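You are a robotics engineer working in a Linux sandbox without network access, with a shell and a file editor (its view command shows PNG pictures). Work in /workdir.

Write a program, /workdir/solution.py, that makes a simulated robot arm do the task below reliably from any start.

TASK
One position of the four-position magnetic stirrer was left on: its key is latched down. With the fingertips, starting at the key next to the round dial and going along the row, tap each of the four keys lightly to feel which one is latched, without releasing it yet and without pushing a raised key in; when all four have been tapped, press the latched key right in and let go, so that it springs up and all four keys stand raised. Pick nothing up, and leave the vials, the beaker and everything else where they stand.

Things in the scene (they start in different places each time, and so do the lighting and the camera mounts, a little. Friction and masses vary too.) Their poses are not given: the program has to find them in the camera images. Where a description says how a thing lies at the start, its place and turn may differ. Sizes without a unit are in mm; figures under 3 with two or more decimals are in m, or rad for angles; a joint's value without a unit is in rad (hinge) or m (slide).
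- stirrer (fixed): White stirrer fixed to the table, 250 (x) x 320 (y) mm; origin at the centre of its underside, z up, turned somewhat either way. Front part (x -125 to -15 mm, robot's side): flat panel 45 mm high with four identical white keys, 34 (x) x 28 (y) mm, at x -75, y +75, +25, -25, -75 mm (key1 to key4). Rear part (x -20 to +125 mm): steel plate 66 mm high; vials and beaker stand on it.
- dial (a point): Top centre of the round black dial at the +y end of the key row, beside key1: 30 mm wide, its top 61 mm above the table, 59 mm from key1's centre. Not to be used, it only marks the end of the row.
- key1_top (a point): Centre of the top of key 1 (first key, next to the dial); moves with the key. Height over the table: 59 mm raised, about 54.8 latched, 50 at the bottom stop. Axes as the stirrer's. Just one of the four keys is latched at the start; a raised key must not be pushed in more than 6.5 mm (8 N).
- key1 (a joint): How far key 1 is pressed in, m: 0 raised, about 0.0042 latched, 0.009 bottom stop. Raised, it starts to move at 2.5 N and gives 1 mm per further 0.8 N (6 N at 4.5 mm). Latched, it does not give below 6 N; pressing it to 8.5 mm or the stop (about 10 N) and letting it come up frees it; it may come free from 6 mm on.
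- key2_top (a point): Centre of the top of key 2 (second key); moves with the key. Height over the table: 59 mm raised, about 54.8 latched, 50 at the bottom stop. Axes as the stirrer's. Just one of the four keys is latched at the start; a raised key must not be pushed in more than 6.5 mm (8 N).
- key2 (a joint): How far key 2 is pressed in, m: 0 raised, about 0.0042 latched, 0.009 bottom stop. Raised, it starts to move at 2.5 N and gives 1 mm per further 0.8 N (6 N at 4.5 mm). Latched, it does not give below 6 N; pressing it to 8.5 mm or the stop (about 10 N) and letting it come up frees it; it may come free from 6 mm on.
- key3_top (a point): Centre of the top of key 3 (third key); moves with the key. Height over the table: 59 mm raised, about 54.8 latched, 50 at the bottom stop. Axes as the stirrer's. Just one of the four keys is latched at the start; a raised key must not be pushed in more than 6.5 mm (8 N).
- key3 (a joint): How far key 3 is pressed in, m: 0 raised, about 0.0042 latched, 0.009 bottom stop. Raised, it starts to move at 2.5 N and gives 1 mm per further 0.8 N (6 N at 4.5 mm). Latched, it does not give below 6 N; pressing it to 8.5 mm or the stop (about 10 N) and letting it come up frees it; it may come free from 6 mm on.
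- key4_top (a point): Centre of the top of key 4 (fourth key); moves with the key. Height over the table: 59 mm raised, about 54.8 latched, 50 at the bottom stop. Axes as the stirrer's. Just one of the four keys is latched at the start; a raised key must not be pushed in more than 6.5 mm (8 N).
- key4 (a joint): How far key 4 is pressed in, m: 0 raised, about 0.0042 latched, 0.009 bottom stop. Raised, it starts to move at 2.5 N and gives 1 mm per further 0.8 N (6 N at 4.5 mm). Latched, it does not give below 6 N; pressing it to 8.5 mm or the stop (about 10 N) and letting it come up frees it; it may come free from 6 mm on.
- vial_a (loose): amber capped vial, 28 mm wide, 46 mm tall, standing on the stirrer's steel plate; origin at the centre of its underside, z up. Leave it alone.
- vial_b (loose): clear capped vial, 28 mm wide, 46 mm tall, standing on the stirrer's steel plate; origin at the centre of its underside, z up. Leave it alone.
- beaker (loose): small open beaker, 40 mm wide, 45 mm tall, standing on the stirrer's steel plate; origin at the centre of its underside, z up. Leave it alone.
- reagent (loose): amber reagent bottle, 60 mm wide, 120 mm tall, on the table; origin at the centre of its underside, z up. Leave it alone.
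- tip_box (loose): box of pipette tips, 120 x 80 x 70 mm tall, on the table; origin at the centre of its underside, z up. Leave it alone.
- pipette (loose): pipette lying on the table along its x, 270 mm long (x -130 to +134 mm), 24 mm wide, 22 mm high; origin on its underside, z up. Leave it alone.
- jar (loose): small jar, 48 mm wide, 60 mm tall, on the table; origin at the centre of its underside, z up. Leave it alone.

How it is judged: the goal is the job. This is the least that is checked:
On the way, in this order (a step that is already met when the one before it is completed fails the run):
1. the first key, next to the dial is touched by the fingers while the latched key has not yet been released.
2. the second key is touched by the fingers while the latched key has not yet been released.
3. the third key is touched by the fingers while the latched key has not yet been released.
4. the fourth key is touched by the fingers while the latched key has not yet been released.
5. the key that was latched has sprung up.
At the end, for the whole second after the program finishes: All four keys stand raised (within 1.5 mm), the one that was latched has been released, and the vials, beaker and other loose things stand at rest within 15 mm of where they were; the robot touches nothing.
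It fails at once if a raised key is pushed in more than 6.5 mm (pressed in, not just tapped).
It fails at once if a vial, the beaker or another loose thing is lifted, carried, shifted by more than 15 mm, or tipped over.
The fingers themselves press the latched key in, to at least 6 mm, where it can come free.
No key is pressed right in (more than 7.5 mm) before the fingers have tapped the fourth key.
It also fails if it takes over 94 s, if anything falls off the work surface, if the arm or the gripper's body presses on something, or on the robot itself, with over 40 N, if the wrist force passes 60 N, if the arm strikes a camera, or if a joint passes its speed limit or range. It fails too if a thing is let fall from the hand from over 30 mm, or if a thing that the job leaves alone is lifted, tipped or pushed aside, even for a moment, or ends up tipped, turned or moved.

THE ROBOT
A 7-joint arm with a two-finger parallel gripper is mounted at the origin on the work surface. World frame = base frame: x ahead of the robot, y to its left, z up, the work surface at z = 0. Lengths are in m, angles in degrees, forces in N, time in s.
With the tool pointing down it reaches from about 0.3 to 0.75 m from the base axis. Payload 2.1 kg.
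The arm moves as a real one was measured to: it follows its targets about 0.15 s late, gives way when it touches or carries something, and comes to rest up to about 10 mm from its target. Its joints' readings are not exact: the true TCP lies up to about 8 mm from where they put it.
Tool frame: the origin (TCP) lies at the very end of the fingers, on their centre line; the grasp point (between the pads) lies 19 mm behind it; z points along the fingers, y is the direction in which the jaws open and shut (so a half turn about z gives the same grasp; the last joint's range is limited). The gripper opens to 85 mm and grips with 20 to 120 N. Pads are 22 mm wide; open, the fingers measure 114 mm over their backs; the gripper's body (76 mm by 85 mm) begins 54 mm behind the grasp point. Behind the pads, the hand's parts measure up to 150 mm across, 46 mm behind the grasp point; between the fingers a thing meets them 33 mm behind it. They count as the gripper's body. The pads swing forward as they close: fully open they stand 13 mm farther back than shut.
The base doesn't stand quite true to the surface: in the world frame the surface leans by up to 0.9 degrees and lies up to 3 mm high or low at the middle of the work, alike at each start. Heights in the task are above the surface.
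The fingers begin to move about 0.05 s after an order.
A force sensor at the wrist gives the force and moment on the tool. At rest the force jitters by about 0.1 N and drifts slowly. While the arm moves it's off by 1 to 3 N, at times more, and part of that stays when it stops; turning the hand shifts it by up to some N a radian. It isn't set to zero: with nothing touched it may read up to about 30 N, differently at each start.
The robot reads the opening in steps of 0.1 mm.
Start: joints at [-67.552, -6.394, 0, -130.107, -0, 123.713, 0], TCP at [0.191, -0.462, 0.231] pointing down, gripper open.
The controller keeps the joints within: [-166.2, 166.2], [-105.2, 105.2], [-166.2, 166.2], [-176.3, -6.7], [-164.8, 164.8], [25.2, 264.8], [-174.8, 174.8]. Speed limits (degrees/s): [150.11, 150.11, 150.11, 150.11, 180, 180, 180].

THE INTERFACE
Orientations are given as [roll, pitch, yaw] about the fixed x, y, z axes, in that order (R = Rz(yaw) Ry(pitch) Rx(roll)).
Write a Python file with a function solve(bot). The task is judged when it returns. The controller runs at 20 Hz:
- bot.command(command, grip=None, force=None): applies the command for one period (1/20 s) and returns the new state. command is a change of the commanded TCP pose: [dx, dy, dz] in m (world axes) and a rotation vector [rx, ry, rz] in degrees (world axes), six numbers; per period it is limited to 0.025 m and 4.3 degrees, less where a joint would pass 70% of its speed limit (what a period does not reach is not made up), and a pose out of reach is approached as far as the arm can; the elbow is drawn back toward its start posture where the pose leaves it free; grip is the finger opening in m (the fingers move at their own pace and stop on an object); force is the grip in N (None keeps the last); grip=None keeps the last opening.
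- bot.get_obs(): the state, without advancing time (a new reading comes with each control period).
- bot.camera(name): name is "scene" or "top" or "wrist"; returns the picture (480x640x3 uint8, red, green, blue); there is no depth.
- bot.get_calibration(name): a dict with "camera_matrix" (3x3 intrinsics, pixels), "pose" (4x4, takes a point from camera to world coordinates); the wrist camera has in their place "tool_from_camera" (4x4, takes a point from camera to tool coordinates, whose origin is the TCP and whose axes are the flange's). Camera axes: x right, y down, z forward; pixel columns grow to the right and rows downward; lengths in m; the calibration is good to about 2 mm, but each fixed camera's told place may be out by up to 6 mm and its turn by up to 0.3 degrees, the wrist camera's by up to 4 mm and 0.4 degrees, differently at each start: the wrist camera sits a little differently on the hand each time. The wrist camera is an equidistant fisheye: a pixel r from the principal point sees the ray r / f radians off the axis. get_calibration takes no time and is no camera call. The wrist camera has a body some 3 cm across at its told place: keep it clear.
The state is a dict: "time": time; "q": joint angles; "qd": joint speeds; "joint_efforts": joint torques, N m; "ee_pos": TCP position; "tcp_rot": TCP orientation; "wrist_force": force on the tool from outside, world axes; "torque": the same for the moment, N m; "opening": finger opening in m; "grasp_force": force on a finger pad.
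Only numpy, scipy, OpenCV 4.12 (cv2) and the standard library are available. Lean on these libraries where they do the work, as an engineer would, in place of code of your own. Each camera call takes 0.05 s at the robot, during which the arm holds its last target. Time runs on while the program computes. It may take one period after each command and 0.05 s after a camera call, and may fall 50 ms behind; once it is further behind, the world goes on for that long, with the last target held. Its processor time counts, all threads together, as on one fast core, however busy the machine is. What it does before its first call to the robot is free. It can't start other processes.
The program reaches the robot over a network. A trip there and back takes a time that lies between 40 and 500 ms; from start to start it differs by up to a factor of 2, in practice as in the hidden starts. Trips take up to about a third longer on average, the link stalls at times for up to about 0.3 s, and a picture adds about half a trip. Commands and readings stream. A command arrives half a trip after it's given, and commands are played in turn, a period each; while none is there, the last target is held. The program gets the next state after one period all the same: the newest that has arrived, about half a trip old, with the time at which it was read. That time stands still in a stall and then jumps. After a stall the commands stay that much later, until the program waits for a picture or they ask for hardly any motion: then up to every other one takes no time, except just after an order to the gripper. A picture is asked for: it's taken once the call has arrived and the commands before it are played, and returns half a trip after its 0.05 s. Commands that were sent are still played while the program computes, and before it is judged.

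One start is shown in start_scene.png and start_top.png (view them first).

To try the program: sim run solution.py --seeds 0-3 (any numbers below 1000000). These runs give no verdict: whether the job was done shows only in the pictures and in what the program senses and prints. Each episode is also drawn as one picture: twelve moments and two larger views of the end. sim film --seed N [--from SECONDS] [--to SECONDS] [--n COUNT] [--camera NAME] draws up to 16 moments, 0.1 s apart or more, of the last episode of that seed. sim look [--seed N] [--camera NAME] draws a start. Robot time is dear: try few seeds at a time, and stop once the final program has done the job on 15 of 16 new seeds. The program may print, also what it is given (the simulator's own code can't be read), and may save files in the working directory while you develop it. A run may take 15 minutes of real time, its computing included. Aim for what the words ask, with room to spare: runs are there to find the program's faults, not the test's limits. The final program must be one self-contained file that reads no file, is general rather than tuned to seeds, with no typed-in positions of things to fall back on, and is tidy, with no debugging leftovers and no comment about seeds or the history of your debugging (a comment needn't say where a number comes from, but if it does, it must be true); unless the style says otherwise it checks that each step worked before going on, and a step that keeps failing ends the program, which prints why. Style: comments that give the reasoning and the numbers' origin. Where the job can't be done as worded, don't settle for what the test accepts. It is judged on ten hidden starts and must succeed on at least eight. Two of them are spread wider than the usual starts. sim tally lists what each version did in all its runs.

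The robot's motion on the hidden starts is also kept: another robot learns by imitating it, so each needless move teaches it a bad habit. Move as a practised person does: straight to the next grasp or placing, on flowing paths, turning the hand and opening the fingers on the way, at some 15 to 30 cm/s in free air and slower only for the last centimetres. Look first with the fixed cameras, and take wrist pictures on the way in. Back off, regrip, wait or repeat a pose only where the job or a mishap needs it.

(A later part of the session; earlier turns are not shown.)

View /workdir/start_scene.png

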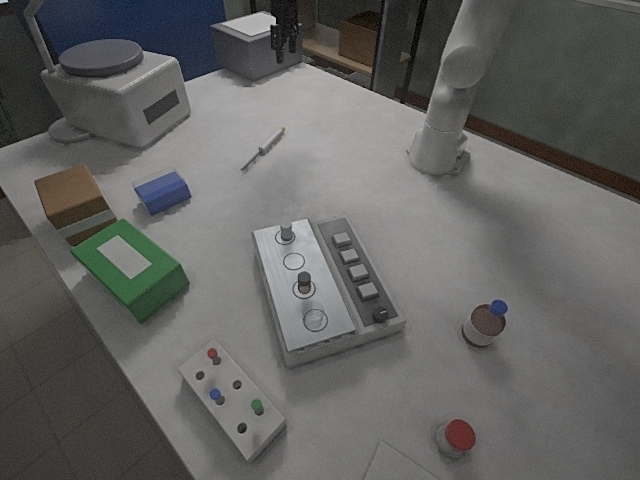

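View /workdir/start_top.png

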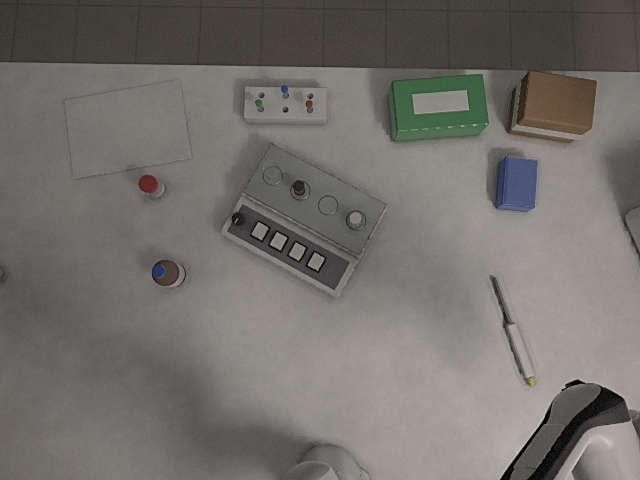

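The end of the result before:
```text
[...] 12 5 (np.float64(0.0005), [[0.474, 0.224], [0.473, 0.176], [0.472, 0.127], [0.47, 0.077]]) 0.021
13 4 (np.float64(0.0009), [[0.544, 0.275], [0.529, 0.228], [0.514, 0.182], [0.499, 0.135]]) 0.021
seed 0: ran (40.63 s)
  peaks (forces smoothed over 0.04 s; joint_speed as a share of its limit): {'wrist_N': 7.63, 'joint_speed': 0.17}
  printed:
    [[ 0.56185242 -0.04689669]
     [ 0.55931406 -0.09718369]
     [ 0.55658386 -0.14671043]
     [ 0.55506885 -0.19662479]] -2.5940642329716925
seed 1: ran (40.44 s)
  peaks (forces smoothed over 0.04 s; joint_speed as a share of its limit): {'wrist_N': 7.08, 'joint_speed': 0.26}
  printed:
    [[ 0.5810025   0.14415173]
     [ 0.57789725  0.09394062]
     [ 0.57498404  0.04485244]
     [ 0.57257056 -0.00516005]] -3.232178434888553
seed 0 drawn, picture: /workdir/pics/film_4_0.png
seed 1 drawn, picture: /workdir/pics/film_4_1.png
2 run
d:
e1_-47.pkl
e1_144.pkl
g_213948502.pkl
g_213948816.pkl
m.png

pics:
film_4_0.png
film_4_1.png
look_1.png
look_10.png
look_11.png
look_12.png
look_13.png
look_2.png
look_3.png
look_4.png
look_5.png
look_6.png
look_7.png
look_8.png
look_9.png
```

```bash
cd /workdir; python3 -c "import matplotlib; print(matplotlib.__version__)"; cat > a1.py <<'E'
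import pickle,numpy as np,cv2
for n in ('-47','144'):
    D=pickle.load(open('d/e1_%s.pkl'%n,'rb'))
    ims=[p[0][...,::-1] for p in D['P']]
    cv2.imwrite('d/w%s.png'%n,np.vstack([np.hstack(ims[i:i+3]) for i in (0,3)]))
    print(n)
    for i,(t,p,y,o) in enumerate(D['L']):
        if n=='-47' and i%3==0 or n=='144' and 50<i<400 and i%4==0: print(i,t,'%.2f'%o['time'],(p*1000).round(1),((o['ee_pos']-p)*1000).round(1),'z%.1f'%(o['ee_pos'][2]*1000),o['wrist_force'].round(1))
E
python3 a1.py
```

View /workdir/d/w-47.png

```text
-47
0 go 0.32 [ 190.8 -461.8  231.2] [-0. -0.  0.] z231.2 [  3.8   7.3 -12.2]
3 go 0.47 [ 191.8 -460.8  231. ] [-1.  -1.1  0.2] z231.3 [  3.8   7.3 -12.3]
6 go 0.64 [ 195.7 -456.6  230.2] [-4.9 -5.2  1.1] z231.3 [  3.7   7.3 -12.3]
9 go 0.79 [ 203.9 -448.   228.4] [-13.1 -13.8   2.9] z231.3 [  3.7   7.4 -12.3]
12 go 0.93 [ 217.2 -433.9  225.4] [-25.2 -26.8   5.3] z230.7 [  3.3   6.9 -12.6]
15 go 1.08 [ 235.9 -414.3  221.3] [-38.1 -41.7   7.1] z228.4 [  3.1   7.5 -12. ]
18 go 1.23 [ 259.5 -389.4  216.1] [-51.5 -57.7   8.4] z224.5 [  3.4   6.9 -12.3]
21 go 1.38 [ 287.5 -359.8  210. ] [-63.  -70.2  10. ] z220.0 [  3.6   7.8 -12.1]
24 go 1.52 [ 319.  -326.7  203.1] [-76.9 -83.3  13.6] z216.7 [  4.1   8.3 -12.5]
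27 go 1.69 [ 352.6 -291.2  195.7] [-84.1 -89.7  16.1] z211.8 [  2.7   6.4 -12.5]
30 go 1.82 [ 387.2 -254.7  188.1] [ -94.6 -100.3   18.4] z206.5 [  2.5   7.3 -12.9]
33 go 1.97 [ 421.4 -218.8  180.6] [ -96.2 -101.1   18.9] z199.5 [  4.1   6.  -12.7]
36 go 2.13 [ 453.7 -184.7  173.5] [-94.1 -95.   20.3] z193.8 [  2.1   7.2 -11.7]
39 go 2.27 [ 483.  -153.8  167.1] [-95.  -91.7  23.1] z190.2 [  3.5   7.5 -11.3]
42 go 2.40 [ 508.2 -127.3  161.5] [-94.6 -86.6  22.5] z184.1 [  2.2   7.1 -13.1]
45 go 2.58 [ 528.5 -105.8  157. ] [-78.2 -66.4  19.1] z176.1 [  1.5   7.1 -11.9]
48 go 2.74 [543.6 -89.9 153.7] [-61.9 -49.3  15.7] z169.4 [  2.6   8.2 -13.6]
51 go 2.88 [553.5 -79.5 151.6] [-49.4 -36.7  12.3] z163.9 [  2.1   6.1 -12.1]
54 go 3.02 [558.7 -74.  150.4] [-35.7 -23.9   8.8] z159.2 [  1.8   6.  -11.1]
57 go 3.18 [560.5 -72.2 150. ] [-21.1 -10.2   5.1] z155.1 [  1.8   6.5 -12.6]
60 go 3.75 [560.6 -72.  150. ] [-3.3  2.   0.6] z150.6 [  1.4   6.5 -12.4]
63 go 3.92 [560.6 -72.  150. ] [-3.3  1.9  0.6] z150.6 [  1.4   6.5 -12.4]
66 go 4.08 [560.6 -72.  150. ] [-3.2  1.8  0.6] z150.6 [  1.4   6.5 -12.2]
69 go 4.19 [560.6 -72.  150. ] [-3.3  1.5  0.5] z150.5 [  1.4   6.4 -12.2]
72 go 4.78 [560.6 -71.4 148.3] [-3.  -0.4  1.7] z150.0 [  1.4   6.5 -12.2]
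75 go 4.92 [560.8 -67.9 139.4] [-3.2 -3.9 10.6] z150.0 [  1.4   6.5 -12.3]
78 go 5.08 [561.1 -61.8 123.6] [ -3.5 -10.2  26.3] z149.9 [  1.4   6.4 -12.3]
81 go 5.22 [561.4 -54.9 105.6] [ -4.3 -16.3  42.8] z148.5 [  1.7   5.9 -11.6]
84 go 5.38 [561.7 -49.5  91.7] [ -6.6 -16.3  46.6] z138.3 [  1.3   6.5 -11.6]
87 go 5.53 [561.8 -47.1  85.6] [ -7.1 -11.   35. ] z120.5 [  1.7   6.3 -11.6]
90 go 6.12 [561.9 -46.9  85. ] [-4.2  1.6  0. ] z85.0 [  1.5   6.5 -12.2]
93 go 6.27 [561.9 -46.9  85. ] [-4.1  1.3  0. ] z85.0 [  1.5   6.4 -12.2]
96 go 6.42 [561.9 -46.9  85. ] [-4.1  1.3  0.1] z85.1 [  1.4   6.5 -12.3]
99 go 6.55 [561.9 -46.9  85. ] [-4.1  1.1 -0.1] z84.9 [  1.4   6.4 -12.2]
102 go 6.72 [561.9 -46.9  85. ] [-4.1  0.7 -0.2] z84.8 [  1.6   6.5 -12.1]
105 down0 7.29 [561.9 -46.9  84.8] [-4.1 -0.5 -0.6] z84.1 [  1.4   6.7 -12.2]
108 down0 7.42 [561.9 -46.9  84. ] [-4.  -0.6  0.1] z84.1 [  1.4   6.6 -12.2]
111 down0 7.56 [561.9 -46.9  83.2] [-4.1 -0.6  0.9] z84.1 [  1.6   6.6 -12.2]
114 down0 7.72 [561.9 -46.9  82.5] [-4.1 -0.9  1.5] z84.0 [  1.4   6.6 -12.3]
117 down0 7.88 [561.9 -46.9  81.8] [-4.2 -1.2  2.1] z83.9 [  1.6   6.6 -12.1]
120 down0 8.02 [561.9 -46.9  81. ] [-4.2 -1.4  2.8] z83.8 [  1.5   6.5 -12.1]
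123 down0 8.19 [561.9 -46.9  80.2] [-4.2 -1.8  3.4] z83.7 [  1.6   6.7 -12.1]
126 down0 8.34 [561.9 -46.9  79.5] [-4.2 -2.1  4.1] z83.6 [  1.4   6.5 -11.9]
129 down0 8.48 [561.9 -46.9  78.8] [-4.3 -2.2  4.6] z83.3 [  1.5   6.5 -12. ]
132 down0 8.63 [561.9 -46.9  78. ] [-4.5 -2.2  4.6] z82.6 [  1.6   6.3 -12.4]
135 down0 8.78 [561.9 -46.9  77.2] [-4.5 -2.2  4.5] z81.7 [  1.8   6.6 -12.2]
138 down0 8.93 [561.9 -46.9  76.5] [-4.4 -2.2  4.5] z81.0 [  1.2   6.5 -12.1]
141 down0 9.09 [561.9 -46.9  75.8] [-4.4 -2.1  4.4] z80.2 [  1.3   6.3 -12. ]
144 down0 9.20 [561.9 -46.9  75. ] [-4.5 -2.1  4.6] z79.6 [  1.5   6.3 -12.2]
147 down0 9.38 [561.9 -46.9  74.2] [-4.4 -2.1  4.5] z78.8 [  1.6   6.5 -12.1]
150 down0 9.53 [561.9 -46.9  73.5] [-4.4 -2.1  4.5] z78.0 [  1.6   6.4 -12.3]
153 down0 9.66 [561.9 -46.9  72.8] [-4.4 -2.   4.6] z77.4 [  1.6   6.2 -12. ]
156 down0 9.83 [561.9 -46.9  72. ] [-4.5 -2.   4.5] z76.5 [  1.5   6.3 -12. ]
159 down0 9.98 [561.9 -46.9  71.2] [-4.4 -2.   4.6] z75.8 [  1.3   6.5 -12.1]
162 down0 10.12 [561.9 -46.9  70.5] [-4.4 -2.   4.7] z75.2 [  1.6   6.5 -12.2]
165 down0 10.29 [561.9 -46.9  69.7] [-4.4 -2.   4.6] z74.3 [  1.5   6.3 -12. ]
168 down0 10.43 [561.9 -46.9  69. ] [-4.4 -1.9  4.6] z73.6 [  1.6   6.4 -12.1]
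171 down0 10.57 [561.9 -46.9  68.2] [-4.4 -2.   4.6] z72.9 [  1.4   6.4 -12. ]
174 down0 10.74 [561.9 -46.9  67.5] [-4.4 -1.9  4.6] z72.1 [  1.6   6.3 -12. ]
177 down0 10.88 [561.9 -46.9  66.7] [-4.4 -1.9  4.6] z71.3 [  1.5   6.5 -11.9]
180 down0 11.03 [561.9 -46.9  66. ] [-4.4 -1.9  4.6] z70.6 [  1.6   6.3 -12.1]
183 down0 11.18 [561.9 -46.9  65.2] [-4.4 -1.9  4.6] z69.9 [  1.4   6.5 -12.3]
186 down0 11.34 [561.9 -46.9  64.5] [-4.4 -1.9  4.6] z69.1 [  1.4   6.5 -12.3]
189 down0 11.49 [561.9 -46.9  63.7] [-4.4 -1.9  4.6] z68.3 [  1.4   6.5 -12.4]
192 down0 11.64 [561.9 -46.9  63. ] [-4.4 -1.8  4.6] z67.6 [  1.4   6.4 -11.9]
195 down0 11.79 [561.9 -46.9  62.2] [-4.4 -1.8  4.6] z66.8 [  1.5   6.4 -12.2]
198 down0 11.93 [561.9 -46.9  61.5] [-4.4 -1.8  4.6] z66.1 [  1.8   6.3 -12.1]
201 down0 12.09 [561.9 -46.9  60.7] [-4.4 -1.8  4.6] z65.3 [  1.7   6.5 -12.1]
204 down0 12.23 [561.9 -46.9  60. ] [-4.4 -1.8  4.6] z64.6 [  1.6   6.6 -12.1]
207 down0 12.39 [561.9 -46.9  59.2] [-4.3 -1.8  5.2] z64.5 [  0.8   6.6 -10.2]
210 down0 12.54 [561.9 -46.9  58.5] [-4.3 -1.8  6. ] z64.5 [  0.9   6.6 -10. ]
213 down0 12.67 [561.9 -46.9  57.7] [-4.3 -1.8  6.7] z64.5 [ 0.8  6.5 -9.8]
216 down0 12.83 [561.9 -46.9  57. ] [-4.4 -1.8  7.2] z64.2 [ 0.9  6.6 -9.5]
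219 down0 12.99 [561.9 -46.9  56.2] [-4.3 -1.8  7.4] z63.7 [ 1.   6.4 -9.1]
222 down0 13.13 [561.9 -46.9  55.5] [-4.4 -1.8  7.7] z63.2 [ 0.9  6.6 -8.8]
225 down0 13.28 [561.9 -46.9  54.7] [-4.3 -1.8  8.1] z62.9 [ 0.8  6.6 -8.7]
228 down0 13.42 [561.9 -46.9  54. ] [-4.4 -1.8  8.4] z62.4 [ 0.7  6.6 -8.2]
231 down0 13.57 [561.9 -46.9  53.2] [-4.4 -1.8  8.7] z62.0 [ 0.6  6.5 -8. ]
234 hold0 13.72 [561.9 -46.9  52.7] [-4.3 -1.7  8.8] z61.6 [ 0.3  6.5 -7.6]
237 hold0 13.88 [561.9 -46.9  52.7] [-4.4 -1.7  8.4] z61.1 [ 0.4  6.5 -7.4]
240 hold0 14.04 [561.9 -46.9  52.7] [-4.4 -1.8  8. ] z60.7 [ 0.3  6.7 -6.9]
243 hold0 14.18 [561.9 -46.9  52.7] [-4.3 -1.7  7.8] z60.5 [ 0.3  6.7 -6.8]
246 hold0 14.34 [561.9 -46.9  52.7] [-4.3 -1.8  7.8] z60.5 [ 0.2  6.6 -6.7]
249 up0 14.87 [561.9 -46.9  52.8] [-4.3 -1.8  7.7] z60.5 [ 0.2  6.7 -6.8]
252 up0 15.02 [561.9 -46.9  56.4] [-4.3 -1.7  4.1] z60.5 [ 0.2  6.6 -6.8]
255 up0 15.16 [561.9 -46.9  65.4] [-4.3 -1.7 -4.9] z60.5 [ 0.3  6.6 -6.8]
258 up0 15.33 [561.9 -46.9  74.3] [ -4.3  -1.8 -13.8] z60.5 [ 0.2  6.6 -6.8]
261 up0 15.45 [561.9 -46.9  77.9] [ -4.   -1.8 -17.1] z60.8 [-1.5  6.9 -6.9]
264 up0 15.62 [561.8 -48.1  78. ] [ -2.   -0.8 -13.1] z64.9 [  2.2   6.6 -12.2]
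267 up0 15.78 [561.2 -59.3  78. ] [ 2.6 10.  -6.4] z71.6 [  1.8   6.7 -12.1]
270 up0 15.89 [560.2 -78.7  78. ] [ 4.8 29.3 -3.8] z74.2 [  1.6   6.5 -12.1]
273 up0 16.07 [559.5 -93.7  78. ] [ 5.3 41.3 -3.7] z74.3 [  1.8   7.2 -12.1]
276 up0 16.22 [559.3 -97.2  78. ] [ 4.2 32.  -3.7] z74.3 [  1.8   6.9 -12.6]
279 up0 16.38 [559.3 -97.2  78. ] [ 1.4  8.3 -3.3] z74.7 [  0.8   5.4 -12.5]
282 up0 16.53 [559.3 -97.2  78. ] [ 0.3 -4.2 -2.6] z75.4 [  1.3   5.7 -12.1]
285 up0 16.68 [559.3 -97.2  78. ] [ 0.4 -4.4 -2.4] z75.6 [  1.4   6.8 -12.2]
288 up0 16.80 [559.3 -97.2  78. ] [ 0.5 -4.  -2.4] z75.6 [  1.6   6.7 -12.3]
291 up0 16.98 [559.3 -97.2  78. ] [ 0.5 -4.  -2.4] z75.6 [  1.5   6.6 -12.4]
294 down1 17.57 [559.3 -97.2  76.5] [ 0.5 -3.8 -1. ] z75.5 [  1.4   6.5 -12.4]
297 down1 17.73 [559.3 -97.2  75. ] [ 0.5 -3.8  0.6] z75.6 [  1.4   6.5 -12.4]
300 down1 17.86 [559.3 -97.2  73.5] [ 0.5 -3.8  2.1] z75.6 [  1.5   6.6 -12.5]
303 down1 18.02 [559.3 -97.2  72. ] [ 0.5 -3.7  3.5] z75.5 [  1.6   6.5 -12.3]
306 down1 18.18 [559.3 -97.2  70.5] [ 0.6 -3.6  5. ] z75.5 [  1.6   6.4 -12.4]
309 down1 18.32 [559.3 -97.2  69. ] [ 0.3 -3.5  5.9] z74.9 [  1.6   6.5 -12.2]
312 down1 18.48 [559.3 -97.2  67.5] [-0.5 -3.3  5.7] z73.2 [  1.7   6.4 -12.3]
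315 down1 18.62 [559.3 -97.2  66. ] [-1.2 -3.1  5.6] z71.6 [  1.4   6.8 -12.5]
318 down1 18.77 [559.3 -97.2  64.5] [-1.8 -2.9  5.7] z70.2 [  1.6   6.4 -12. ]
321 down1 18.92 [559.3 -97.2  63. ] [-2.3 -2.8  6. ] z69.0 [  1.8   6.5 -12.1]
324 down1 19.07 [559.3 -97.2  61.5] [-3.  -2.6  6.1] z67.6 [  1.4   6.3 -12.2]
327 down1 19.23 [559.3 -97.2  60. ] [-3.7 -2.4  6. ] z66.0 [  1.3   6.7 -12. ]
330 down1 19.38 [559.3 -97.2  58.5] [-4.3 -2.3  6.1] z64.6 [  1.4   6.5 -10.7]
333 down1 19.53 [559.3 -97.2  57. ] [-4.4 -2.3  7.6] z64.6 [ 1.3  6.4 -9.9]
336 down1 19.68 [559.3 -97.2  55.5] [-4.4 -2.3  9. ] z64.5 [ 1.7  6.5 -9.8]
339 down1 19.83 [559.3 -97.2  54. ] [-4.5 -2.2  9.9] z63.9 [ 2.2  6.2 -9.4]
342 down1 19.98 [559.3 -97.2  52.5] [-4.5 -2.2 10.4] z62.9 [ 2.1  6.2 -8.6]
345 down1 20.13 [559.3 -97.2  51. ] [-4.5 -2.2 11. ] z62.0 [ 2.   6.3 -7.9]
348 hold1 20.28 [559.3 -97.2  51. ] [-4.5 -2.2 10.3] z61.3 [ 1.7  6.2 -7.2]
351 hold1 20.40 [559.3 -97.2  51. ] [-4.4 -2.2  9.6] z60.6 [ 1.6  6.3 -6.7]
354 hold1 20.56 [559.3 -97.2  51. ] [-4.5 -2.2  8.8] z59.8 [ 1.6  6.3 -6.3]
357 hold1 20.73 [559.3 -97.2  51. ] [-4.4 -2.2  8.7] z59.7 [ 1.5  6.4 -6.2]
360 hold1 20.88 [559.3 -97.2  51. ] [-4.4 -2.2  8.8] z59.8 [ 1.5  6.2 -6.1]
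363 up1 21.45 [559.3 -97.2  52.9] [-4.5 -2.2  6.9] z59.7 [ 1.5  6.3 -6.1]
366 up1 21.57 [559.3 -97.2  60.9] [-4.4 -2.2 -1.2] z59.8 [ 1.5  6.3 -6.1]
369 up1 21.74 [559.3 -97.2  71.3] [ -4.4  -2.2 -11.6] z59.8 [ 1.4  6.2 -6.2]
372 up1 21.89 [559.3 -97.2  77.4] [ -4.1  -2.3 -17.3] z60.0 [-1.3  6.7 -6.2]
375 up1 22.06 [559.3 -97.3  78. ] [ -3.   -2.3 -16.1] z61.9 [-2.6  7.  -8.2]
378 up1 22.15 [ 558.9 -104.4   78. ] [ -0.3   4.5 -11.9] z66.1 [  1.    6.6 -13. ]
381 up1 22.35 [ 557.9 -121.9   78. ] [ 5.4 21.5 -4.4] z73.6 [  1.4   6.8 -12.2]
384 up1 22.49 [ 557.  -139.5   78. ] [ 6.2 39.2 -4. ] z74.0 [  1.5   6.6 -12.3]
387 up1 22.65 [ 556.6 -146.5   78. ] [ 6.4 45.7 -4. ] z74.0 [  1.4   7.  -12.3]
390 up1 22.81 [ 556.6 -146.7   78. ] [ 5.  37.1 -3.9] z74.1 [  1.5   7.7 -12.7]
393 up1 22.96 [ 556.6 -146.7   78. ] [ 2.3 16.1 -2.4] z75.6 [  0.7   6.8 -13. ]
396 up1 23.07 [ 556.6 -146.7   78. ] [ 0.3  1.9 -0.8] z77.2 [  0.7   5.6 -11.3]
399 up1 23.23 [ 556.6 -146.7   78. ] [-0.6 -4.7  0.2] z78.2 [  1.4   6.8 -12.2]
402 up1 23.39 [ 556.6 -146.7   78. ] [-0.5 -3.6  0.1] z78.1 [  1.5   6.7 -12.4]
405 down2 24.06 [ 556.6 -146.7   77.5] [-0.5 -3.3  0.6] z78.1 [  1.5   6.6 -12.5]
408 down2 24.06 [ 556.6 -146.7   76.8] [-0.5 -3.3  1.3] z78.1 [  1.5   6.6 -12.5]
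411 down2 24.43 [ 556.6 -146.7   76. ] [-0.5 -3.3  2.1] z78.1 [  1.6   6.5 -12.4]
414 down2 24.55 [ 556.6 -146.7   75.2] [-0.5 -3.3  2.8] z78.1 [  1.6   6.5 -12.5]
417 down2 24.73 [ 556.6 -146.7   74.5] [-0.5 -3.2  3.6] z78.1 [  1.4   6.5 -12.3]
420 down2 24.88 [ 556.6 -146.7   73.8] [-0.6 -3.1  4.1] z77.8 [  1.5   6.6 -12.3]
423 down2 25.02 [ 556.6 -146.7   73. ] [-0.9 -2.9  4. ] z77.0 [  1.5   6.4 -12.3]
426 down2 25.16 [ 556.6 -146.7   72.2] [-1.2 -2.7  4. ] z76.3 [  1.5   6.3 -12.3]
429 down2 25.33 [ 556.6 -146.7   71.5] [-1.5 -2.5  3.9] z75.4 [  1.4   6.5 -12.3]
432 down2 25.48 [ 556.6 -146.7   70.8] [-1.8 -2.4  4. ] z74.8 [  1.6   6.6 -12.2]
435 down2 25.63 [ 556.6 -146.7   70. ] [-2.1 -2.2  4.1] z74.1 [  1.5   6.4 -12.2]
438 down2 25.76 [ 556.6 -146.7   69.2] [-2.3 -2.1  4.2] z73.5 [  1.6   6.6 -11.8]
441 down2 25.93 [ 556.6 -146.7   68.5] [-2.7 -2.   4.2] z72.7 [  1.6   6.4 -12. ]
444 down2 26.07 [ 556.6 -146.7   67.7] [-3.  -1.8  4.3] z72.0 [  1.6   6.4 -12. ]
447 down2 26.23 [ 556.6 -146.7   67. ] [-3.3 -1.7  4.3] z71.3 [  1.5   6.4 -12.1]
450 down2 26.38 [ 556.6 -146.7   66.2] [-3.6 -1.6  4.3] z70.5 [  1.5   6.1 -12.2]
453 down2 26.52 [ 556.6 -146.7   65.5] [-3.9 -1.5  4.4] z69.9 [  1.5   6.6 -12.1]
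456 down2 26.68 [ 556.6 -146.7   64.7] [-4.2 -1.4  4.4] z69.2 [  1.4   6.5 -12.1]
459 down2 26.82 [ 556.6 -146.7   64. ] [-4.4 -1.2  4.6] z68.6 [  1.4   6.3 -12.2]
462 down2 26.92 [ 556.6 -146.7   63.2] [-4.6 -1.2  4.8] z68.1 [  1.5   6.5 -12.3]
465 down2 27.13 [ 556.6 -146.7   62.5] [-5.  -1.   4.6] z67.1 [  1.7   6.4 -12.1]
468 down2 27.27 [ 556.6 -146.7   61.7] [-5.2 -0.9  4.7] z66.4 [  1.7   6.5 -12.1]
471 down2 27.41 [ 556.6 -146.7   61. ] [-5.3 -0.9  4.8] z65.8 [  1.6   6.4 -12.1]
474 down2 27.58 [ 556.6 -146.7   60.2] [-5.5 -0.8  4.9] z65.1 [  1.6   6.6 -12. ]
477 down2 27.69 [ 556.6 -146.7   59.5] [-5.7 -0.7  5.1] z64.6 [  1.6   6.5 -12.3]
480 down2 27.88 [ 556.6 -146.7   58.7] [-5.9 -0.6  5. ] z63.7 [  1.5   6.4 -12.3]
483 down2 28.01 [ 556.6 -146.7   58. ] [-6.1 -0.6  5.1] z63.1 [  1.5   6.4 -12.1]
486 down2 28.18 [ 556.6 -146.7   57.2] [-6.3 -0.5  5. ] z62.3 [  1.5   6.5 -12.2]
489 down2 28.32 [ 556.6 -146.7   56.5] [-6.5 -0.4  5.1] z61.6 [  1.5   6.5 -12.1]
492 down2 28.42 [ 556.6 -146.7   55.7] [-6.6 -0.4  5.5] z61.2 [  1.3   6.5 -11.9]
495 down2 28.42 [ 556.6 -146.7   55. ] [-6.6 -0.4  6.2] z61.2 [  1.3   6.5 -11.9]
498 down2 28.78 [ 556.6 -146.7   54.2] [-6.8 -0.4  6.2] z60.5 [  1.2   6.6 -10.7]
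501 down2 28.92 [ 556.6 -146.7   53.5] [-6.7 -0.4  7. ] z60.5 [  1.1   6.5 -10.4]
504 down2 29.06 [ 556.6 -146.7   52.7] [-6.8 -0.3  7.7] z60.4 [ 1.2  6.7 -9.7]
507 down2 29.23 [ 556.6 -146.7   52. ] [-6.8 -0.3  8.4] z60.4 [ 1.2  6.6 -9.1]
510 down2 29.38 [ 556.6 -146.7   51.2] [-6.8 -0.3  9.1] z60.3 [ 1.1  6.6 -8.6]
513 down2 29.50 [ 556.6 -146.7   50.5] [-6.8 -0.3  9.8] z60.3 [ 1.   6.8 -7.8]
516 hold2 29.68 [ 556.6 -146.7   50.5] [-6.8 -0.3  9.8] z60.3 [ 0.9  6.6 -7.2]
519 hold2 29.81 [ 556.6 -146.7   50.5] [-6.8 -0.3  9.8] z60.3 [ 0.8  6.8 -6.6]
522 hold2 29.98 [ 556.6 -146.7   50.5] [-6.8 -0.4  9.7] z60.2 [ 0.7  6.8 -6. ]
525 hold2 30.13 [ 556.6 -146.7   50.5] [-6.8 -0.3  9.3] z59.8 [ 0.5  6.7 -5.7]
528 hold2 30.15 [ 556.6 -146.7   50.5] [-6.8 -0.4  9.3] z59.8 [ 0.5  6.6 -5.6]
531 up2 30.85 [ 556.6 -146.7   52.4] [-6.8 -0.3  7.3] z59.7 [ 0.7  6.8 -5.7]
534 up2 30.98 [ 556.6 -146.7   60.6] [-6.8 -0.3 -0.9] z59.7 [ 0.5  6.6 -5.6]
537 up2 31.15 [ 556.6 -146.7   71.2] [ -6.8  -0.3 -11.5] z59.7 [ 0.3  6.8 -6. ]
540 up2 31.30 [ 556.6 -146.7   77.4] [ -6.3  -0.5 -17.3] z60.1 [-2.7  7.7 -6.2]
543 up2 31.46 [ 556.6 -146.9   78. ] [ -3.5  -1.  -15.7] z62.3 [  0.7   6.9 -12.2]
546 up2 31.60 [ 556.4 -153.9   78. ] [ 2.9  4.5 -9.8] z68.2 [  1.6   6.1 -12.1]
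549 up2 31.76 [ 555.8 -171.7   78. ] [ 5.4 21.7 -4.5] z73.5 [  1.4   6.8 -11.8]
552 up2 31.82 [ 555.3 -189.4   78. ] [ 6.  39.4 -3.9] z74.1 [  1.7   6.7 -12. ]
555 up2 32.06 [ 555.1 -196.5   78. ] [ 3.8 36.9 -3.6] z74.4 [  1.5   7.5 -12.1]
558 up2 32.17 [ 555.1 -196.6   78. ] [ 2.1 27.7 -2.7] z75.3 [  1.1   5.7 -11.7]
561 up2 32.36 [ 555.1 -196.6   78. ] [ 1.2 18.9 -1. ] z77.0 [  1.7   7.5 -12.8]
564 up2 32.52 [ 555.1 -196.6   78. ] [-1.5  1.2  1.9] z79.9 [  1.3   5.7 -12.1]
567 up2 32.66 [ 555.1 -196.6   78. ] [-2.4 -4.5  2. ] z80.0 [  1.6   6.  -12.2]
570 up2 32.79 [ 555.1 -196.6   78. ] [-1.9 -3.2  1. ] z79.0 [  1.4   6.5 -11.9]
573 down3 33.55 [ 555.1 -196.6   77. ] [-1.6 -2.9  1.9] z78.9 [  1.5   6.5 -12.1]
576 down3 33.73 [ 555.1 -196.6   75.5] [-1.6 -2.9  3.5] z79.0 [  1.4   6.6 -12. ]
579 down3 33.87 [ 555.1 -196.6   74. ] [-1.6 -2.9  4.9] z78.9 [  1.5   6.5 -12. ]
582 down3 34.01 [ 555.1 -196.6   72.5] [-2.  -2.7  5.4] z77.9 [  1.5   6.4 -11.9]
585 down3 34.15 [ 555.1 -196.6   71. ] [-2.6 -2.4  5.4] z76.4 [  1.7   6.4 -12.1]
588 down3 34.28 [ 555.1 -196.6   69.5] [-3.  -2.1  5.6] z75.1 [  1.5   6.5 -12.1]
591 down3 34.48 [ 555.1 -196.6   68. ] [-3.5 -1.9  5.4] z73.4 [  1.6   6.5 -12.1]
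594 down3 34.59 [ 555.1 -196.6   66.5] [-3.8 -1.7  5.8] z72.3 [  1.5   6.3 -12.1]
597 down3 34.77 [ 555.1 -196.6   65. ] [-4.3 -1.5  5.6] z70.6 [  1.8   6.7 -11.9]
600 down3 34.92 [ 555.1 -196.6   63.5] [-4.6 -1.3  5.7] z69.2 [  1.6   6.6 -12.1]
603 down3 35.08 [ 555.1 -196.6   62. ] [-5.1 -1.1  5.8] z67.8 [  1.8   6.4 -12.2]
606 down3 35.20 [ 555.1 -196.6   60.5] [-5.4 -1.   6.1] z66.6 [  1.5   6.6 -12.1]
609 down3 35.36 [ 555.1 -196.6   59. ] [-5.7 -0.7  6.1] z65.1 [  1.4   6.5 -10.2]
612 down3 35.52 [ 555.1 -196.6   57.5] [-5.6 -0.8  7.5] z65.0 [ 0.3  6.7 -9.7]
615 down3 35.67 [ 555.1 -196.6   56. ] [-5.8 -0.7  8.6] z64.6 [ 1.5  6.3 -9.5]
618 down3 35.83 [ 555.1 -196.6   54.5] [-5.8 -0.8  9.5] z64.0 [ 1.4  6.5 -9.1]
621 down3 35.97 [ 555.1 -196.6   53. ] [-5.8 -0.7 10.2] z63.2 [ 1.4  6.3 -8.2]
624 down3 36.09 [ 555.1 -196.6   51.5] [-5.8 -0.7 11.1] z62.6 [ 1.4  6.4 -7.8]
627 hold3 36.27 [ 555.1 -196.6   51. ] [-5.8 -0.7 10.7] z61.7 [ 1.6  6.3 -7. ]
630 hold3 36.41 [ 555.1 -196.6   51. ] [-5.8 -0.7 10. ] z61.0 [ 1.3  6.6 -6.9]
633 hold3 36.58 [ 555.1 -196.6   51. ] [-5.8 -0.7  9.2] z60.2 [ 1.3  6.5 -6.1]
636 hold3 36.70 [ 555.1 -196.6   51. ] [-5.8 -0.7  9. ] z60.0 [ 1.   6.5 -5.8]
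639 hold3 36.87 [ 555.1 -196.6   51. ] [-5.8 -0.7  9.1] z60.1 [ 0.9  6.5 -5.9]
642 up3 37.46 [ 555.1 -196.6   51.6] [-5.8 -0.7  8.4] z60.1 [ 1.   6.4 -5.8]
645 up3 37.60 [ 555.1 -196.6   57.7] [-5.8 -0.7  2.4] z60.0 [ 0.9  6.5 -6. ]
648 up3 37.75 [ 555.1 -196.6   68.1] [-5.8 -0.7 -8. ] z60.1 [ 1.   6.4 -5.9]
651 up3 37.91 [ 555.1 -196.6   76.1] [ -5.5  -0.8 -15.9] z60.2 [-0.8  6.9 -5.9]
654 up3 38.03 [ 555.1 -196.6   78. ] [ -5.1  -1.  -17.3] z60.7 [-4.1  8.2 -6.6]
657 up3 38.21 [ 555.1 -196.6   78. ] [ -1.2  -2.1 -11.1] z66.9 [  1.6   6.4 -12.1]
660 up3 38.33 [ 555.1 -196.6   78. ] [ 3.1 -3.4 -5.6] z72.4 [  1.9   6.5 -11.7]
663 up3 38.48 [ 555.1 -196.6   78. ] [ 3.6 -3.5 -4. ] z74.0 [  1.6   6.5 -12.2]
666 up3 38.63 [ 555.1 -196.6   78. ] [ 3.3 -3.4 -4.1] z73.9 [  1.5   6.6 -12.4]
669 up3 38.77 [ 555.1 -196.6   78. ] [ 3.4 -3.4 -4. ] z74.0 [  1.5   6.5 -12.3]
144
52 go 2.93 [574.3 111.4 151.1] [-47.5 -53.2  12.5] z163.6 [ 1.5 -5.4 -2.4]
56 go 3.12 [579.  118.4 150.1] [-26.7 -26.1   6.9] z157.0 [ 2.1 -5.5 -2.6]
60 go 3.77 [579.4 119.  150. ] [-0.8  1.3 -0.1] z149.9 [ 1.7 -5.3 -3.3]
64 go 3.98 [579.4 119.  150. ] [-0.8  1.  -0.3] z149.7 [ 1.5 -5.3 -3.3]
68 go 4.16 [579.4 119.  150. ] [-0.6  0.7 -0.3] z149.7 [ 1.6 -5.3 -3.1]
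72 go 4.81 [579.5 119.7 148.3] [ 1.  -2.2  0. ] z148.3 [ 1.6 -5.3 -3.1]
76 go 5.03 [579.8 125.  134.7] [ 0.8 -7.6 13.6] z148.3 [ 1.5 -5.4 -3. ]
80 go 5.17 [580.4 133.9 111.4] [  0.1 -17.   36.4] z147.8 [ 1.6 -5.5 -2.9]
84 go 5.41 [580.8 141.6  91.7] [ -4.2 -20.5  46.7] z138.4 [ 1.4 -5.8 -3.1]
88 go 5.60 [581.  144.1  85.1] [ -8.3 -14.8  32.1] z117.2 [ 1.8 -4.8 -3.4]
92 go 6.23 [581.  144.2  85. ] [-5.3 -3.2  0.6] z85.6 [ 1.6 -5.2 -3.1]
96 go 6.46 [581.  144.2  85. ] [-5.2 -3.3  0.6] z85.6 [ 1.5 -5.3 -3.2]
100 go 6.65 [581.  144.2  85. ] [-5.2 -3.9  0.2] z85.2 [ 1.7 -5.4 -3.2]
104 go 6.86 [581.  144.2  85. ] [-5.  -4.2 -0.1] z84.9 [ 1.7 -5.  -3.2]
108 down0 7.48 [581.  144.2  84. ] [-4.7 -4.   0.5] z84.5 [ 1.6 -5.3 -3. ]
112 down0 7.67 [581.  144.2  83. ] [-4.7 -4.2  1.5] z84.5 [ 1.6 -5.5 -3.1]
116 down0 7.88 [581.  144.2  82. ] [-4.8 -4.2  2.2] z84.2 [ 1.7 -5.3 -3.1]
120 down0 8.08 [581.  144.2  81. ] [-4.9 -4.2  2.9] z83.9 [ 1.7 -5.4 -2.9]
124 down0 8.28 [581.  144.2  80. ] [-4.9 -4.2  3.6] z83.6 [ 1.6 -5.3 -3.1]
128 down0 8.47 [581.  144.2  79. ] [-4.9 -4.2  4.4] z83.4 [ 1.8 -5.4 -3.1]
132 down0 8.68 [581.  144.2  78. ] [-4.9 -4.2  4.5] z82.5 [ 1.7 -5.3 -3.2]
136 down0 8.88 [581.  144.2  77. ] [-4.9 -4.2  4.4] z81.4 [ 1.6 -5.4 -3. ]
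140 down0 9.08 [581.  144.2  76. ] [-4.8 -4.1  4.4] z80.4 [ 1.7 -5.4 -3.1]
144 down0 9.27 [581.  144.2  75. ] [-4.8 -4.1  4.5] z79.5 [ 1.8 -5.3 -3. ]
148 down0 9.48 [581.  144.2  74. ] [-4.8 -4.   4.4] z78.4 [ 1.7 -5.3 -3.1]
152 down0 9.68 [581.  144.2  73. ] [-4.7 -4.   4.5] z77.5 [ 1.8 -5.4 -3. ]
156 down0 9.86 [581.  144.2  72. ] [-4.7 -4.   4.6] z76.6 [ 1.7 -5.4 -2.9]
160 down0 10.06 [581.  144.2  71. ] [-4.7 -4.   4.6] z75.6 [ 1.8 -5.3 -3. ]
164 down0 10.27 [581.  144.2  70. ] [-4.6 -4.   4.5] z74.5 [ 1.9 -5.5 -2.9]
168 down0 10.47 [581.  144.2  69. ] [-4.6 -3.9  4.6] z73.6 [ 1.8 -5.4 -3. ]
172 down0 10.68 [581.  144.2  68. ] [-4.6 -3.9  4.5] z72.5 [ 1.7 -5.4 -3. ]
176 down0 10.89 [581.  144.2  67. ] [-4.6 -3.9  4.4] z71.4 [ 1.8 -5.3 -3.1]
180 down0 11.09 [581.  144.2  66. ] [-4.5 -3.8  4.5] z70.5 [ 1.7 -5.5 -3. ]
184 down0 11.27 [581.  144.2  65. ] [-4.6 -3.8  4.6] z69.6 [ 1.9 -5.4 -3.1]
188 down0 11.48 [581.  144.2  64. ] [-4.5 -3.8  4.5] z68.5 [ 1.8 -5.4 -3.1]
192 down0 11.68 [581.  144.2  63. ] [-4.5 -3.8  4.5] z67.5 [ 1.7 -5.6 -3.1]
196 down0 11.88 [581.  144.2  62. ] [-4.5 -3.7  4.5] z66.5 [ 1.7 -5.4 -3. ]
200 down0 12.08 [581.  144.2  61. ] [-4.5 -3.7  4.5] z65.5 [ 1.9 -5.5 -3.3]
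204 down0 12.28 [581.  144.2  60. ] [-4.4 -3.7  4.6] z64.6 [ 1.8 -5.4 -3.1]
208 down0 12.47 [581.  144.2  59. ] [-4.4 -3.7  5.1] z64.1 [ 1.1 -5.6 -1.3]
212 down0 12.68 [581.  144.2  58. ] [-4.4 -3.7  6.1] z64.1 [ 1.1 -5.6 -0.8]
216 down0 12.89 [581.  144.2  57. ] [-4.5 -3.7  6.9] z63.9 [ 1.2 -5.6 -0.6]
220 down0 13.04 [581.  144.2  56. ] [-4.5 -3.6  7.4] z63.4 [ 1.  -5.6 -0.1]
224 down0 13.28 [581.  144.2  55. ] [-4.5 -3.7  7.8] z62.8 [ 0.9 -5.6  0.3]
228 down0 13.47 [581.  144.2  54. ] [-4.5 -3.7  8.2] z62.2 [ 0.7 -5.7  0.8]
232 down0 13.68 [581.  144.2  53. ] [-4.5 -3.6  8.7] z61.7 [ 0.8 -5.7  1.1]
236 hold0 13.89 [581.  144.2  52.5] [-4.5 -3.6  8.6] z61.1 [ 0.7 -5.7  1.4]
240 hold0 14.08 [581.  144.2  52.5] [-4.5 -3.6  8. ] z60.5 [ 0.6 -5.6  2. ]
244 hold0 14.25 [581.  144.2  52.5] [-4.5 -3.6  7.7] z60.2 [ 0.4 -5.6  2.3]
248 hold0 14.49 [581.  144.2  52.5] [-4.5 -3.6  7.7] z60.2 [ 0.4 -5.6  2.3]
252 up0 15.14 [581.  144.2  54.3] [-4.5 -3.6  5.9] z60.1 [ 0.4 -5.6  2.3]
256 up0 15.33 [581.  144.2  65.2] [-4.5 -3.6 -5.1] z60.2 [ 0.4 -5.6  2.2]
260 up0 15.53 [581.  144.2  76.2] [ -4.5  -3.6 -16. ] z60.2 [ 0.3 -5.7  2.2]
264 up0 15.71 [581. 144.  78.] [ -3.7  -3.2 -16.4] z61.6 [-2.8 -6.4  0.5]
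268 up0 15.90 [580.2 131.8  78. ] [ 1.5 10.  -8.7] z69.3 [ 1.9 -5.4 -3.6]
272 up0 16.14 [578.7 106.3  78. ] [ 5.6 35.6 -3.7] z74.3 [ 1.5 -5.1 -3.2]
276 up0 16.34 [577.9  94.1  78. ] [ 7.8 36.  -4.6] z73.4 [ 1.5 -4.8 -2.9]
280 up0 16.52 [577.9  93.9  78. ] [ 7.1 12.5 -6. ] z72.0 [ 1.4 -5.7 -3.9]
284 up0 16.73 [577.9  93.9  78. ] [ 5.  -4.5 -4.7] z73.3 [ 1.8 -6.  -3.1]
288 up0 16.92 [577.9  93.9  78. ] [ 4.  -3.9 -4.1] z73.9 [ 1.9 -5.3 -3. ]
292 up0 17.14 [577.9  93.9  78. ] [ 3.8 -3.8 -4.2] z73.8 [ 1.8 -5.3 -3.2]
296 down1 17.78 [577.9  93.9  76. ] [ 3.8 -3.8 -2.2] z73.8 [ 1.8 -5.3 -3.2]
300 down1 17.99 [577.9  93.9  74. ] [ 3.7 -3.7 -0.3] z73.7 [ 1.8 -5.3 -3.2]
304 down1 18.18 [577.9  93.9  72. ] [ 2.5 -3.9  0.8] z72.8 [ 1.9 -5.3 -3. ]
308 down1 18.39 [577.9  93.9  70. ] [ 1.1 -4.   1.8] z71.8 [ 2.1 -5.5 -3.2]
312 down1 18.58 [577.9  93.9  68. ] [-0.1 -4.1  2.9] z70.9 [ 1.7 -5.3 -3.1]
316 down1 18.74 [577.9  93.9  66. ] [-1.  -4.3  4.2] z70.2 [ 1.8 -5.5 -3. ]
320 down1 18.98 [577.9  93.9  64. ] [-2.5 -4.4  5.1] z69.1 [ 1.7 -5.4 -3.1]
324 down1 19.18 [577.9  93.9  62. ] [-3.5 -4.5  6.1] z68.1 [ 1.6 -5.6 -3.1]
328 down1 19.37 [577.9  93.9  60. ] [-3.9 -4.5  6.9] z66.9 [ 1.9 -5.6 -3.1]
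332 down1 19.57 [577.9  93.9  58. ] [-4.  -4.4  6.7] z64.7 [ 1.8 -5.5 -3.1]
336 down1 19.77 [577.9  93.9  56. ] [-4.  -4.4  6.5] z62.5 [ 1.9 -5.7 -3.1]
340 down1 19.98 [577.9  93.9  54. ] [-3.9 -4.4  6.6] z60.6 [ 1.6 -5.5 -3. ]
344 down1 20.18 [577.9  93.9  52. ] [-3.9 -4.3  7.6] z59.6 [ 0.4 -5.7  0.4]
348 down1 20.37 [577.9  93.9  50. ] [-4.  -4.2  9.6] z59.6 [ 0.7 -5.7  0.7]
352 hold1 20.58 [577.9  93.9  49.5] [-4.  -4.3 10. ] z59.5 [ 0.1 -5.7  2.8]
356 hold1 20.78 [577.9  93.9  49.5] [-4.  -4.3  9.6] z59.1 [ 0.3 -5.8  3.5]
360 hold1 20.98 [577.9  93.9  49.5] [-4.  -4.3  9.2] z58.7 [ 0.2 -5.7  3.6]
364 hold1 21.18 [577.9  93.9  49.5] [-4.  -4.2  9.2] z58.7 [ 0.2 -5.8  3.5]
368 up1 21.83 [577.9  93.9  53.6] [-4.  -4.3  5.1] z58.7 [ 0.2 -5.8  3.6]
372 up1 22.04 [577.9  93.9  67.5] [-4.  -4.3 -8.8] z58.7 [ 0.3 -5.7  3.5]
376 up1 22.24 [577.9  93.9  77.3] [ -3.9  -4.2 -18.5] z58.8 [-0.4 -5.9  3. ]
380 up1 22.43 [577.8  92.8  78. ] [ -1.2  -2.6 -15.9] z62.1 [ 2.  -5.7 -3.5]
384 up1 22.62 [576.8  75.9  78. ] [ 5.1 15.3 -6.9] z71.1 [ 2.  -5.6 -2.7]
388 up1 22.82 [575.4  52.   78. ] [ 8.  39.3 -3.3] z74.7 [ 1.7 -5.1 -3.1]
392 up1 23.03 [575.   44.9  78. ] [ 8.1 33.9 -4.8] z73.2 [ 1.9 -4.2 -3.4]
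396 up1 23.23 [575.   44.9  78. ] [ 7.4  5.6 -5.9] z72.1 [ 2.2 -6.4 -3.2]
Traceback (most recent call last):
  File "<string>", line 1, in <module>
    import matplotlib; print(matplotlib.__version__)
    ^^^^^^^^^^^^^^^^^
ModuleNotFoundError: No module named 'matplotlib'
```

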